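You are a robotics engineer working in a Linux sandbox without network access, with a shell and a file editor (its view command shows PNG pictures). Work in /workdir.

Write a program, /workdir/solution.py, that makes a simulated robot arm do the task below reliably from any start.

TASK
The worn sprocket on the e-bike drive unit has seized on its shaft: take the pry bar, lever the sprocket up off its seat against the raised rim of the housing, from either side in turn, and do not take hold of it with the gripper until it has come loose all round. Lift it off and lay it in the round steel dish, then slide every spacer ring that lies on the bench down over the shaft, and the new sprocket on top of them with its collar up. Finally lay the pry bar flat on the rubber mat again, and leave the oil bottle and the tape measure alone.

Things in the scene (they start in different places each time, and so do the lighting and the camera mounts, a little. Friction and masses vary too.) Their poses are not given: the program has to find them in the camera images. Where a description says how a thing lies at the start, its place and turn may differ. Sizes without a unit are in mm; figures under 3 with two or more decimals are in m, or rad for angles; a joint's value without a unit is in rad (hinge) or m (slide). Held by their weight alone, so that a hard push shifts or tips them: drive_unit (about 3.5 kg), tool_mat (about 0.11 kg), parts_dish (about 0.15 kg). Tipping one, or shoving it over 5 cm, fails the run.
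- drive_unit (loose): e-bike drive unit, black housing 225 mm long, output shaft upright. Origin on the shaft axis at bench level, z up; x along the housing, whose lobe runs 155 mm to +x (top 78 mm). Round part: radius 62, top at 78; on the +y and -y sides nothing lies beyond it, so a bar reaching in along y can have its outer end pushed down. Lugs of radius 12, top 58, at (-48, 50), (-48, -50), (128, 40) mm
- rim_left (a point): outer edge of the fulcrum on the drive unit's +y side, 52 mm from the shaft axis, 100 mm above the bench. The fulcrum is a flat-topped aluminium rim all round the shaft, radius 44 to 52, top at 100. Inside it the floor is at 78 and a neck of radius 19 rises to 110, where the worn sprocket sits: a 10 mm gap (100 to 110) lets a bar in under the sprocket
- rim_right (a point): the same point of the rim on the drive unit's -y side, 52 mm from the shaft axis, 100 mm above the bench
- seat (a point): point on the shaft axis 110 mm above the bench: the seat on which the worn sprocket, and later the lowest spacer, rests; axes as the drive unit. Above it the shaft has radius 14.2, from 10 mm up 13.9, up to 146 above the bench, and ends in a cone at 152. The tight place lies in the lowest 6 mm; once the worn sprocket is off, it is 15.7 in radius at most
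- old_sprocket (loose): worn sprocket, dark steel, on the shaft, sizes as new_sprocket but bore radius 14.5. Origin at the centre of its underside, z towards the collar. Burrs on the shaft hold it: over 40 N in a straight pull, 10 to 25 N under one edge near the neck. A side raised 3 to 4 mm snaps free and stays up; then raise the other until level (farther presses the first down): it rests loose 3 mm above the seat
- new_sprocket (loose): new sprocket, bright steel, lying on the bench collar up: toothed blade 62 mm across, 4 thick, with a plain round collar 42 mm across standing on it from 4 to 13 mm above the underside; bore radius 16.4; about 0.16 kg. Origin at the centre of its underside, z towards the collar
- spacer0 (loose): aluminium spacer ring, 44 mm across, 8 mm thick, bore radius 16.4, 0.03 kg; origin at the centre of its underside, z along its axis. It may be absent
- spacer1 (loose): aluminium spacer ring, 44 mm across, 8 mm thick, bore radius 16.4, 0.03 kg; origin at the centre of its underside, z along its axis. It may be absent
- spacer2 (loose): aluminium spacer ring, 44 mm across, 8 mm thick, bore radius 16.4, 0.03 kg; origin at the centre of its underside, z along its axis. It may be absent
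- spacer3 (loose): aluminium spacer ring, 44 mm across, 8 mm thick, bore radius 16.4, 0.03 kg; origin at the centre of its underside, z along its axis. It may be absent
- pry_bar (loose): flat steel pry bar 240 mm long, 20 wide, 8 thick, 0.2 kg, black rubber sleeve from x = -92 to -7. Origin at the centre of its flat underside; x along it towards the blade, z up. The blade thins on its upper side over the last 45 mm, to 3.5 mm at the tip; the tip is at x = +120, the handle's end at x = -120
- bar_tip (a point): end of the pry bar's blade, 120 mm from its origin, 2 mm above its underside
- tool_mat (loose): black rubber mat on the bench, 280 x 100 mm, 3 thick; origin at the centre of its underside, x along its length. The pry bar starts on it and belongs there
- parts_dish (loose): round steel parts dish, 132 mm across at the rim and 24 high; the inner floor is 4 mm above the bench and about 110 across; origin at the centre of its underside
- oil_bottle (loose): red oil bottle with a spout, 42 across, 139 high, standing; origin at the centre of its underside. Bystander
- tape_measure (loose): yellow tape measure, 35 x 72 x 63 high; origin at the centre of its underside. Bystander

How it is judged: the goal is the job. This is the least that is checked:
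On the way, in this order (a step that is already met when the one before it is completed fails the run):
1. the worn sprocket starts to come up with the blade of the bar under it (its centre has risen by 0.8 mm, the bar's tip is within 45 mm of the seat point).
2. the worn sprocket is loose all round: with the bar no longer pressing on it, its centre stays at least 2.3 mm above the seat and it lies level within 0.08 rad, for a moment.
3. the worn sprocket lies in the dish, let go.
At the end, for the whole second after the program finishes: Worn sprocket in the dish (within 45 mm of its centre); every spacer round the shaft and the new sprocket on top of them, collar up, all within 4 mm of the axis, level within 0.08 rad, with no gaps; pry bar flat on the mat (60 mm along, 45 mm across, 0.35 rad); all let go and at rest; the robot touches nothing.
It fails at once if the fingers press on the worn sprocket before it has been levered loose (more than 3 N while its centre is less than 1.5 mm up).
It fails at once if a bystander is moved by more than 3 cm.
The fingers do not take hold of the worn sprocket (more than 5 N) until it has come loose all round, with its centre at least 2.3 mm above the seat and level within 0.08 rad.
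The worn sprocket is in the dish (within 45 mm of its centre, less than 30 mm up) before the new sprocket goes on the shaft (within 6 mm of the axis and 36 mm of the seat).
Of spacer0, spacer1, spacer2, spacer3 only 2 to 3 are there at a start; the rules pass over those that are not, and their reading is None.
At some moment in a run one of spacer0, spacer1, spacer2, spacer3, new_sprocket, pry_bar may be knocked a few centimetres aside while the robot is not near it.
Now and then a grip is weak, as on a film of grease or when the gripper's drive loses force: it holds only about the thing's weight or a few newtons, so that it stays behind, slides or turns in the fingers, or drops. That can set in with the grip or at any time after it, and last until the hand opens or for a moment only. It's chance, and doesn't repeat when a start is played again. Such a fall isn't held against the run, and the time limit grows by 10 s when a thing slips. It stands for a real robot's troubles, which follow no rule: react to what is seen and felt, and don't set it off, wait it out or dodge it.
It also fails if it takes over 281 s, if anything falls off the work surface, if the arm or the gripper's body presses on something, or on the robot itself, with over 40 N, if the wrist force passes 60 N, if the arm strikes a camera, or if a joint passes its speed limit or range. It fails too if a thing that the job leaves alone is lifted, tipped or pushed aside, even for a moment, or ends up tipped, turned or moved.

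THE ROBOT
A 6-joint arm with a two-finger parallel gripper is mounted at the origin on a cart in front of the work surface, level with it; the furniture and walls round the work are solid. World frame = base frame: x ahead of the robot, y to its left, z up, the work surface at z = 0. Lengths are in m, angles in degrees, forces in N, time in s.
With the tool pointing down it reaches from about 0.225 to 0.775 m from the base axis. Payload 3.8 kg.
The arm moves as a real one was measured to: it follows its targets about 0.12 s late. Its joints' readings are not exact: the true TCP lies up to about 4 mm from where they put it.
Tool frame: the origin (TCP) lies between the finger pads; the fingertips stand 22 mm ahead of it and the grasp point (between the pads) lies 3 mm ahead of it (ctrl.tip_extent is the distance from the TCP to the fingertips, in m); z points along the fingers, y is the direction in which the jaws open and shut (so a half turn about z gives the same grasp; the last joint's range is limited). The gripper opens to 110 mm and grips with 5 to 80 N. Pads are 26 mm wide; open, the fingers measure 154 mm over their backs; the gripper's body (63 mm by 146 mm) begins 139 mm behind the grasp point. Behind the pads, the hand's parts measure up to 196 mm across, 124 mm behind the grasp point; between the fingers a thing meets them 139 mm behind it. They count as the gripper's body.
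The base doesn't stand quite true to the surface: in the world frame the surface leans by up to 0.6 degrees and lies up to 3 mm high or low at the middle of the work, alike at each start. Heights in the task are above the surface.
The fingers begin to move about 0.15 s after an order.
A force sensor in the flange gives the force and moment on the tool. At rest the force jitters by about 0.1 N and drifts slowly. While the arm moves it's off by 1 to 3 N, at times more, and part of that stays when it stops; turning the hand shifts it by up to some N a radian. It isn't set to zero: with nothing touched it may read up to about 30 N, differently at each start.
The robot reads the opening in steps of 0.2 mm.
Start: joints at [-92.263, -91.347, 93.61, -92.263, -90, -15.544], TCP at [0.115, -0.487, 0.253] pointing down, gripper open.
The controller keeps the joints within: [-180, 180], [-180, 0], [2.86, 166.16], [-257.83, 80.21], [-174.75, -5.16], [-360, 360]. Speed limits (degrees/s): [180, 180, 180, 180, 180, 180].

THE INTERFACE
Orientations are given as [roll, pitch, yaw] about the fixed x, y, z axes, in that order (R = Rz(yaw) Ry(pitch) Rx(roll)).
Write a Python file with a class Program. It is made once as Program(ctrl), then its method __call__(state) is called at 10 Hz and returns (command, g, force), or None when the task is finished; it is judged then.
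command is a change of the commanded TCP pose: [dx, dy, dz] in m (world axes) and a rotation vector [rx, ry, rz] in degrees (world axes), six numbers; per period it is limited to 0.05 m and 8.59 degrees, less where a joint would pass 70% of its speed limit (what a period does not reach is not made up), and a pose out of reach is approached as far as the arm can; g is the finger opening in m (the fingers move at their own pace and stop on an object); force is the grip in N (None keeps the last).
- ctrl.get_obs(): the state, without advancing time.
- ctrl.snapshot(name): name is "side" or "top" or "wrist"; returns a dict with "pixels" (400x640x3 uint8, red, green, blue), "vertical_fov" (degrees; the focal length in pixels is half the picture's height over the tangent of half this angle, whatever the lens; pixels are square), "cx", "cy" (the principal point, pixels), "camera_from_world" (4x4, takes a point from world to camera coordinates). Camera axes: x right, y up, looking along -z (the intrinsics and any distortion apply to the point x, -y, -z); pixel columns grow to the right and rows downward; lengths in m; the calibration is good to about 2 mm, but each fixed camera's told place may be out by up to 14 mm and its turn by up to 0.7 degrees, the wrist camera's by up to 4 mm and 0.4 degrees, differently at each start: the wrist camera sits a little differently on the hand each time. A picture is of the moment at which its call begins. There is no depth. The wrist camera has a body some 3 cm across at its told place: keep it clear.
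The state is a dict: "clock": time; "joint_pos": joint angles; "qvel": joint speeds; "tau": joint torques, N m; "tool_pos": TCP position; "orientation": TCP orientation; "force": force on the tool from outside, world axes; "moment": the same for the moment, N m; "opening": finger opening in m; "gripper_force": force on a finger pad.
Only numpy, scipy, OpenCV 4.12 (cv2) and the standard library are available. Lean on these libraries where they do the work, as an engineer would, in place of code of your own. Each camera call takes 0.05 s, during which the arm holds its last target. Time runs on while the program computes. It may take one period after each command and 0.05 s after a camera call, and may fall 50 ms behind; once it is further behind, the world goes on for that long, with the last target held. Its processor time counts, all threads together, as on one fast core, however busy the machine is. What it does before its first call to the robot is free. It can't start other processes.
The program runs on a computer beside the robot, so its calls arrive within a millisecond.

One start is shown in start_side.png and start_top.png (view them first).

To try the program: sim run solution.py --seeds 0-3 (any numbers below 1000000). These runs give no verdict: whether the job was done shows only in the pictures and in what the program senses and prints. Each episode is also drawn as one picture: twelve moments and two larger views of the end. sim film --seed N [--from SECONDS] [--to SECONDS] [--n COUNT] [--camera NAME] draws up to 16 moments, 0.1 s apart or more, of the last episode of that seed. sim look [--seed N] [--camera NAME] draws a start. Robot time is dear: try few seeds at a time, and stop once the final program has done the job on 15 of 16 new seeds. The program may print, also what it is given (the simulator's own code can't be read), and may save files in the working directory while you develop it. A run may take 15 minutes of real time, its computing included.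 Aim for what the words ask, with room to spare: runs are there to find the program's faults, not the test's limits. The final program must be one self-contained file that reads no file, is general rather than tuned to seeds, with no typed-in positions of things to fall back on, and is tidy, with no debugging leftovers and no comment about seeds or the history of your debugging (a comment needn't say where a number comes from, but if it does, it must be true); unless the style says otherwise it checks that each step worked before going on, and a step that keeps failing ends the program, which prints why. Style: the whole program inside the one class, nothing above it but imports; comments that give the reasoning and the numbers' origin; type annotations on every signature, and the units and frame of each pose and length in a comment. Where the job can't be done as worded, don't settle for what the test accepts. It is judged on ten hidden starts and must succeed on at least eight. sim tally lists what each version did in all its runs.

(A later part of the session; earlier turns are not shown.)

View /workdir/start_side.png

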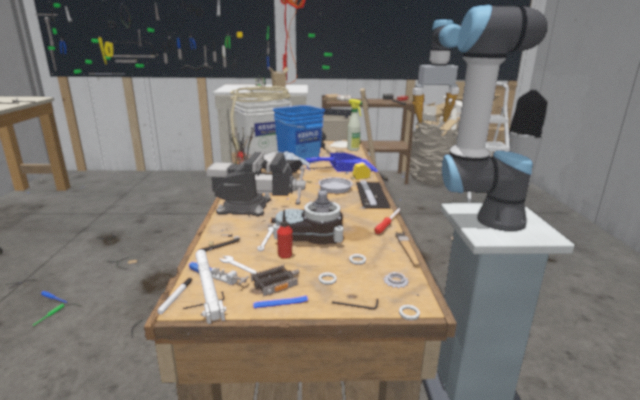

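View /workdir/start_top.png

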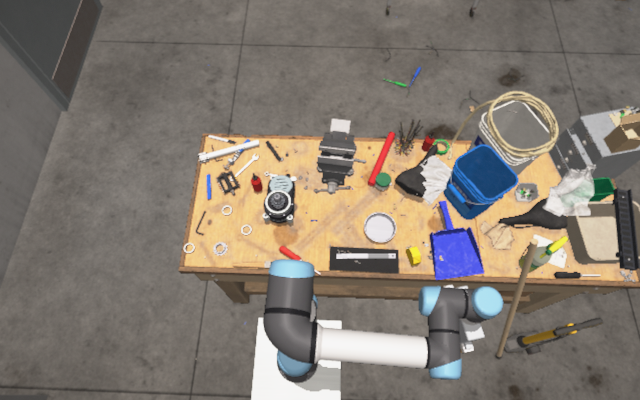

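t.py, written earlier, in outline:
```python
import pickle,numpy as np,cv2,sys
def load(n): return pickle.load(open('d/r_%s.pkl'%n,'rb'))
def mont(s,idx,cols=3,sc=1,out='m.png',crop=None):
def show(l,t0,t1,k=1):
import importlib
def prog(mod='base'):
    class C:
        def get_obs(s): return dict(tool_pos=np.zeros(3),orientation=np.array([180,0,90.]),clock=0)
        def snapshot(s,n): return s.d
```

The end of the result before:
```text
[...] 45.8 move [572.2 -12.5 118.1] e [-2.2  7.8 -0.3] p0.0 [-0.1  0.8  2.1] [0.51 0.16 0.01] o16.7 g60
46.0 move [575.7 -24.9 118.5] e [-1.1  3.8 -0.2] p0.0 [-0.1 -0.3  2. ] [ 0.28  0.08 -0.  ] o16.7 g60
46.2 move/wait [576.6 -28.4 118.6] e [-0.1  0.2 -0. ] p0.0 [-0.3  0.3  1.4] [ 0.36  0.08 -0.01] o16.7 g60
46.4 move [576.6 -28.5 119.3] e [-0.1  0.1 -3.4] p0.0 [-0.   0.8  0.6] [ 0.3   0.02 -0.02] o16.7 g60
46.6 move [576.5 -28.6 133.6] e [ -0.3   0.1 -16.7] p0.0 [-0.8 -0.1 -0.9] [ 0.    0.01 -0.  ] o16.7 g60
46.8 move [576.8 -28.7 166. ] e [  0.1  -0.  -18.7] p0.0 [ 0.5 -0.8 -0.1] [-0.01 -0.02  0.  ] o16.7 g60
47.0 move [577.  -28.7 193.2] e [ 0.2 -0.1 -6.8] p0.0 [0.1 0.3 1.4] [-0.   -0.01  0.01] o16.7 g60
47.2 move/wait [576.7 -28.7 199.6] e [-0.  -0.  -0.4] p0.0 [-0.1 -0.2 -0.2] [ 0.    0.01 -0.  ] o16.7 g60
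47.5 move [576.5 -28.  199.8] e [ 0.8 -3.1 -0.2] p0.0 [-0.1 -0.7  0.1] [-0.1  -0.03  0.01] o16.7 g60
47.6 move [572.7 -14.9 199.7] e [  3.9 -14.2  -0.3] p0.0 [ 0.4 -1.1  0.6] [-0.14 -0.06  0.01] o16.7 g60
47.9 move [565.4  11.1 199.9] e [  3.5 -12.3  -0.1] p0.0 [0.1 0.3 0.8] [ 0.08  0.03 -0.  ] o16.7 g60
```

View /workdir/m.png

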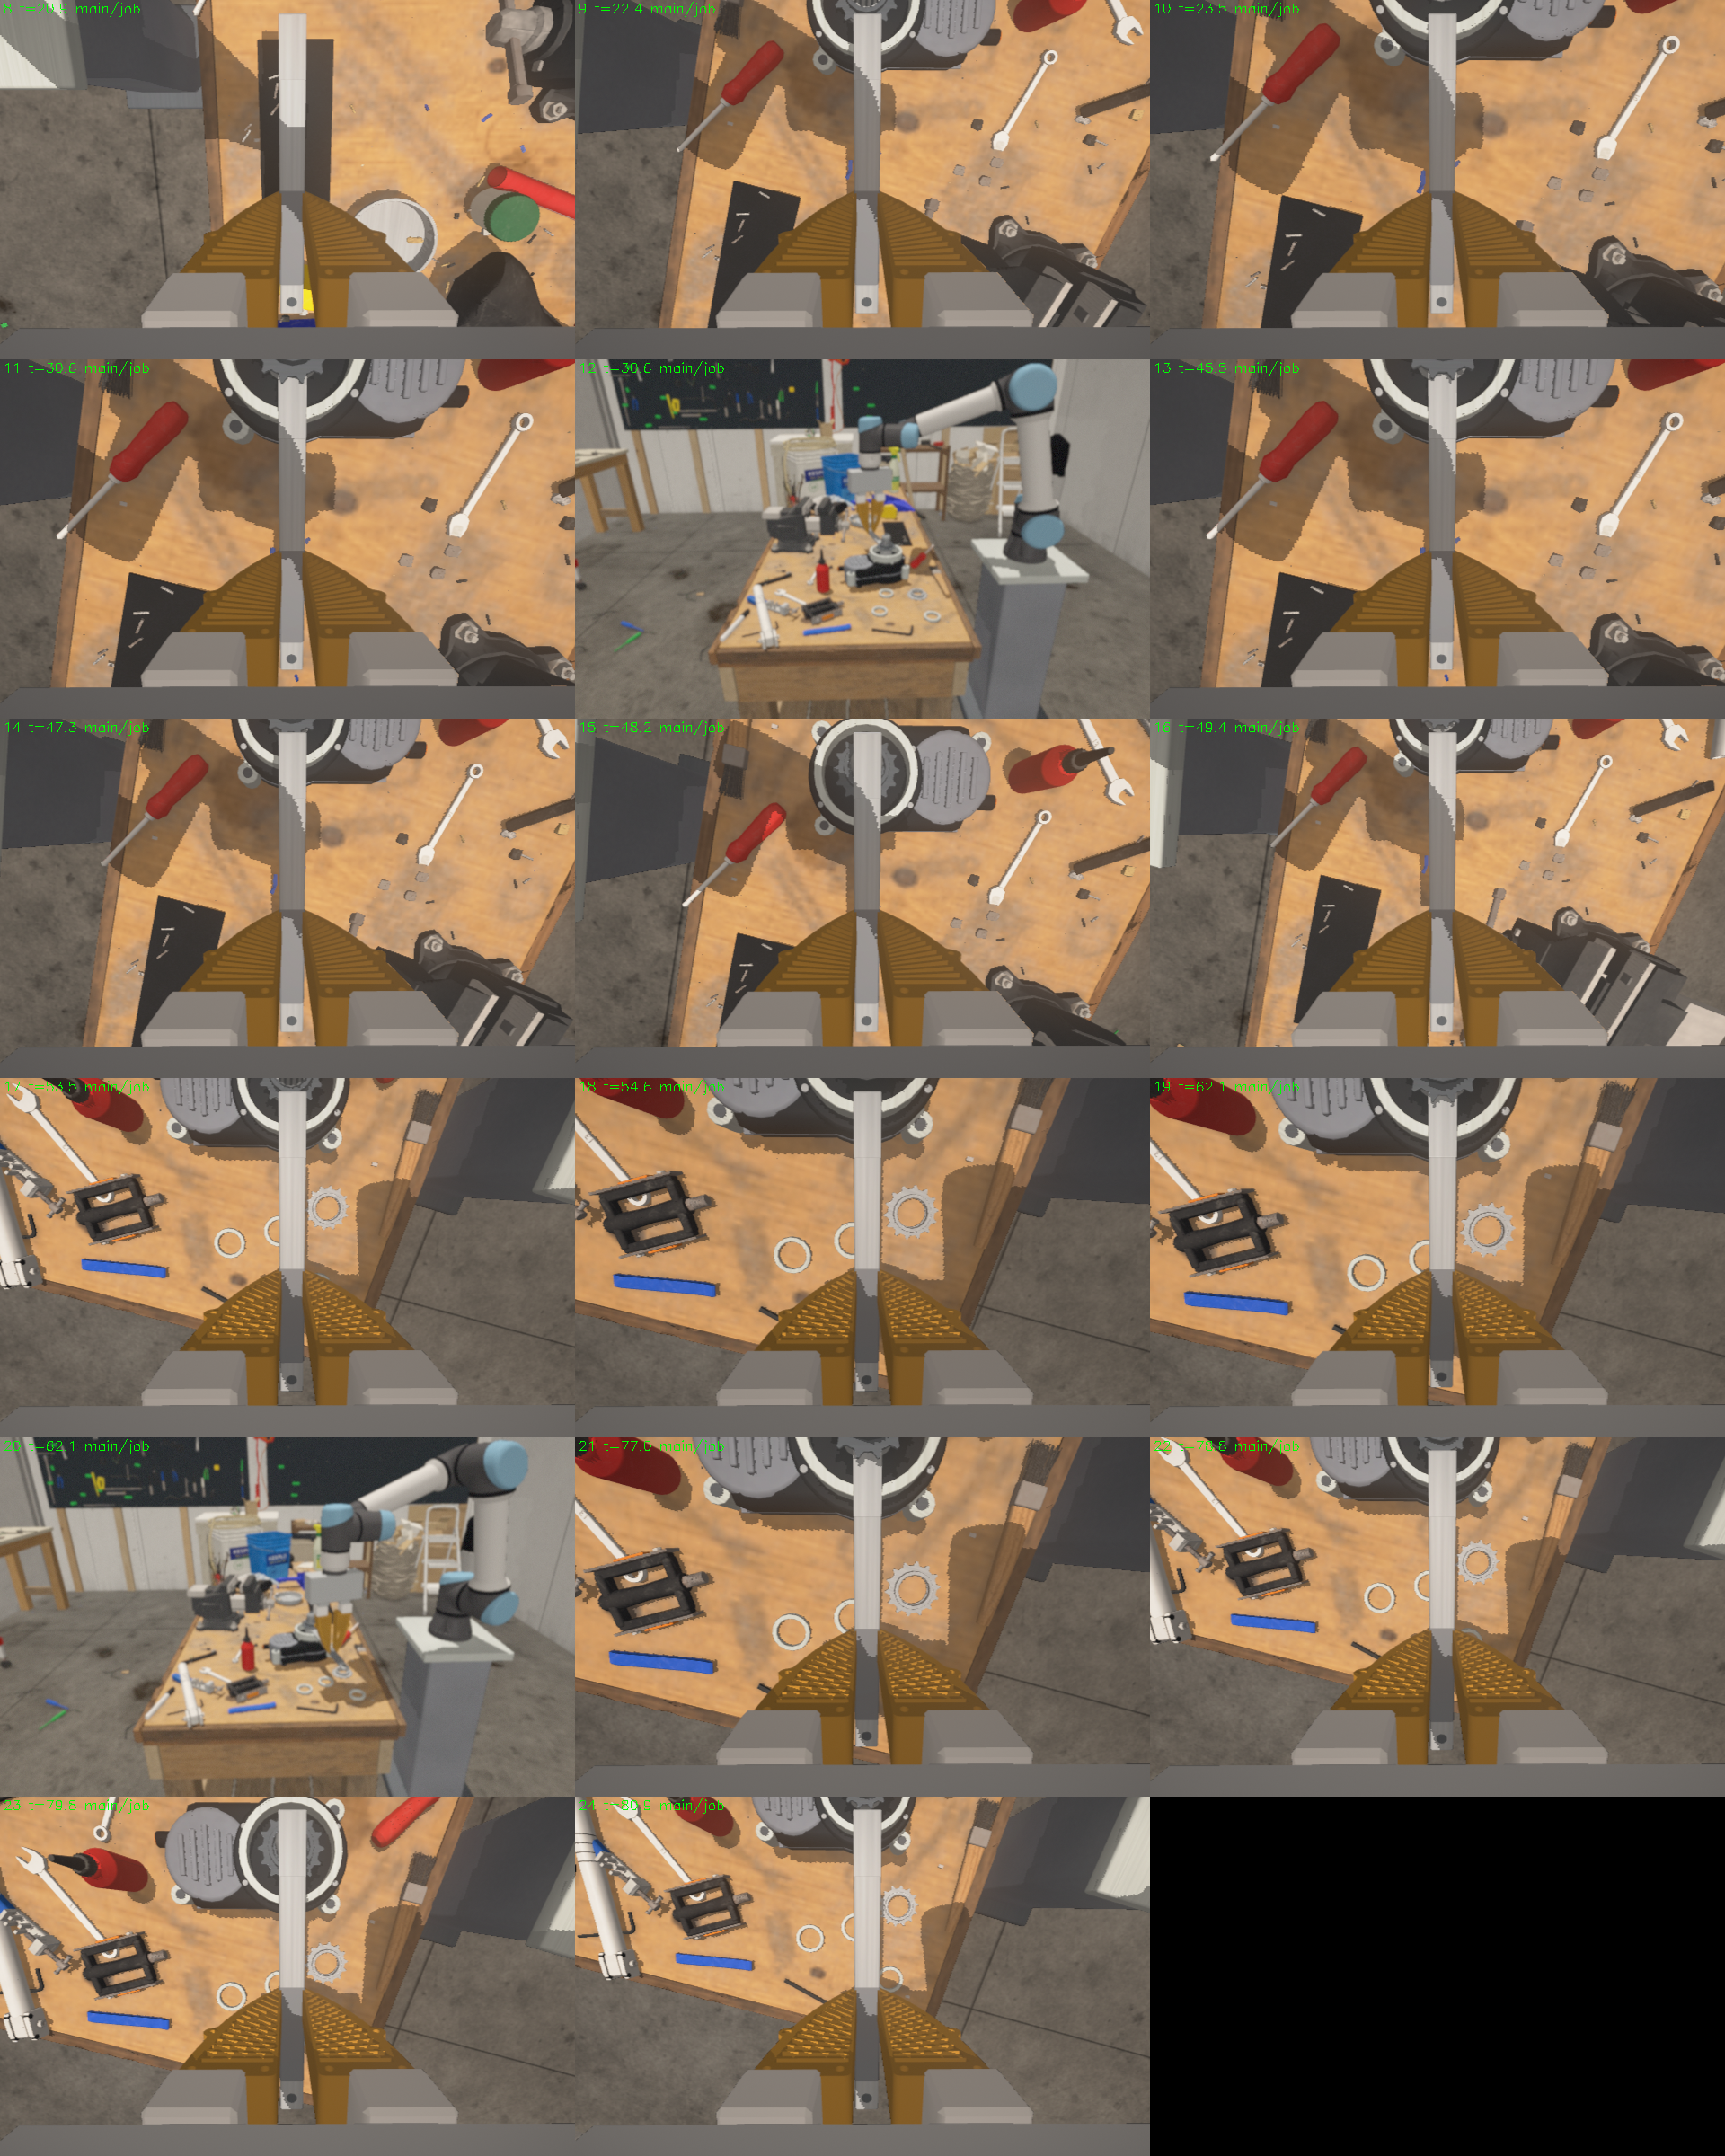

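```bash
cd /workdir; cat >> t.py <<'E'
def plot(series,out='p.png',w=900,h=260,cols=2):
    ims=[]
    for name,x,ys in series:
        im=np.full((h,w,3),255,np.uint8); x=np.array(x); Y=np.atleast_2d(ys); lo,hi=Y.min(),Y.max()+1e-9
        X=lambda v:(40+(v-x.min())/(np.ptp(x)+1e-9)*(w-50)); F=lambda v:h-20-(v-lo)/(hi-lo)*(h-40)
        for v in np.linspace(lo,hi,6): cv2.line(im,(40,int(F(v))),(w,int(F(v))),(225,)*3); cv2.putText(im,'%.2f'%v,(0,int(F(v))),0,.35,(0,0,0))
        for v in np.linspace(x.min(),x.max(),13): cv2.line(im,(int(X(v)),0),(int(X(v)),h),(225,)*3); cv2.putText(im,'%.1f'%v,(int(X(v))-10,h-4),0,.35,(0,0,0))
        for y,c in zip(Y,[(200,0,0),(0,0,220),(0,150,0),(0,0,0),(200,0,200)]): cv2.polylines(im,[np.c_[X(x),F(y)].astype(np.int32)],0,c,1,cv2.LINE_AA)
        cv2.putText(im,name,(50,14),0,.5,(0,0,0)); ims.append(im)
    while len(ims)%cols: ims.append(ims[0]*0+255)
    cv2.imwrite(out,np.vstack([np.hstack(ims[i:i+cols]) for i in range(0,len(ims),cols)]))
def levers(l):
    from scipy.spatial.transform import Rotation as R
    segs=[];cur=[]
    for x in l:
        if x['cmd'][4]>0: cur.append(x)
        elif cur: segs.append(cur);cur=[]
    S=[]
    for g in segs:
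        Rs=R.from_euler('xyz',[x['orientation'] for x in g],degrees=True)
        f=Rs.inv().apply([x['force'] for x in g]); m=Rs.inv().apply([x['moment'] for x in g]); a=[x['orientation'][1] for x in g]
        fw=np.array([x['force'] for x in g]); 
        S.append([('Fz world',a,fw[:,2]-fw[0,2]),('Fx tool, My/.33',a,[f[:,0]-f[0,0],(m[:,1]-m[0,1])/.33]),('tau sh/el',a,[[x['tau'][i]-g[0]['tau'][i] for x in g] for i in (3,4)]),('ez',a,np.clip([1000*(x['tool_pos'][2]-x['cmd'][2]) for x in g],.3,1))])
    plot([s[i] for i in range(4) for s in S],cols=len(S),w=1800//len(S))
E
python3 -c "
from t import *
l,s=load('01423'); levers(l); mont(s,[11,13,19,21,15,23],2,6,crop=(250,0,400,100))"
```

View /workdir/p.png

View /workdir/m.png

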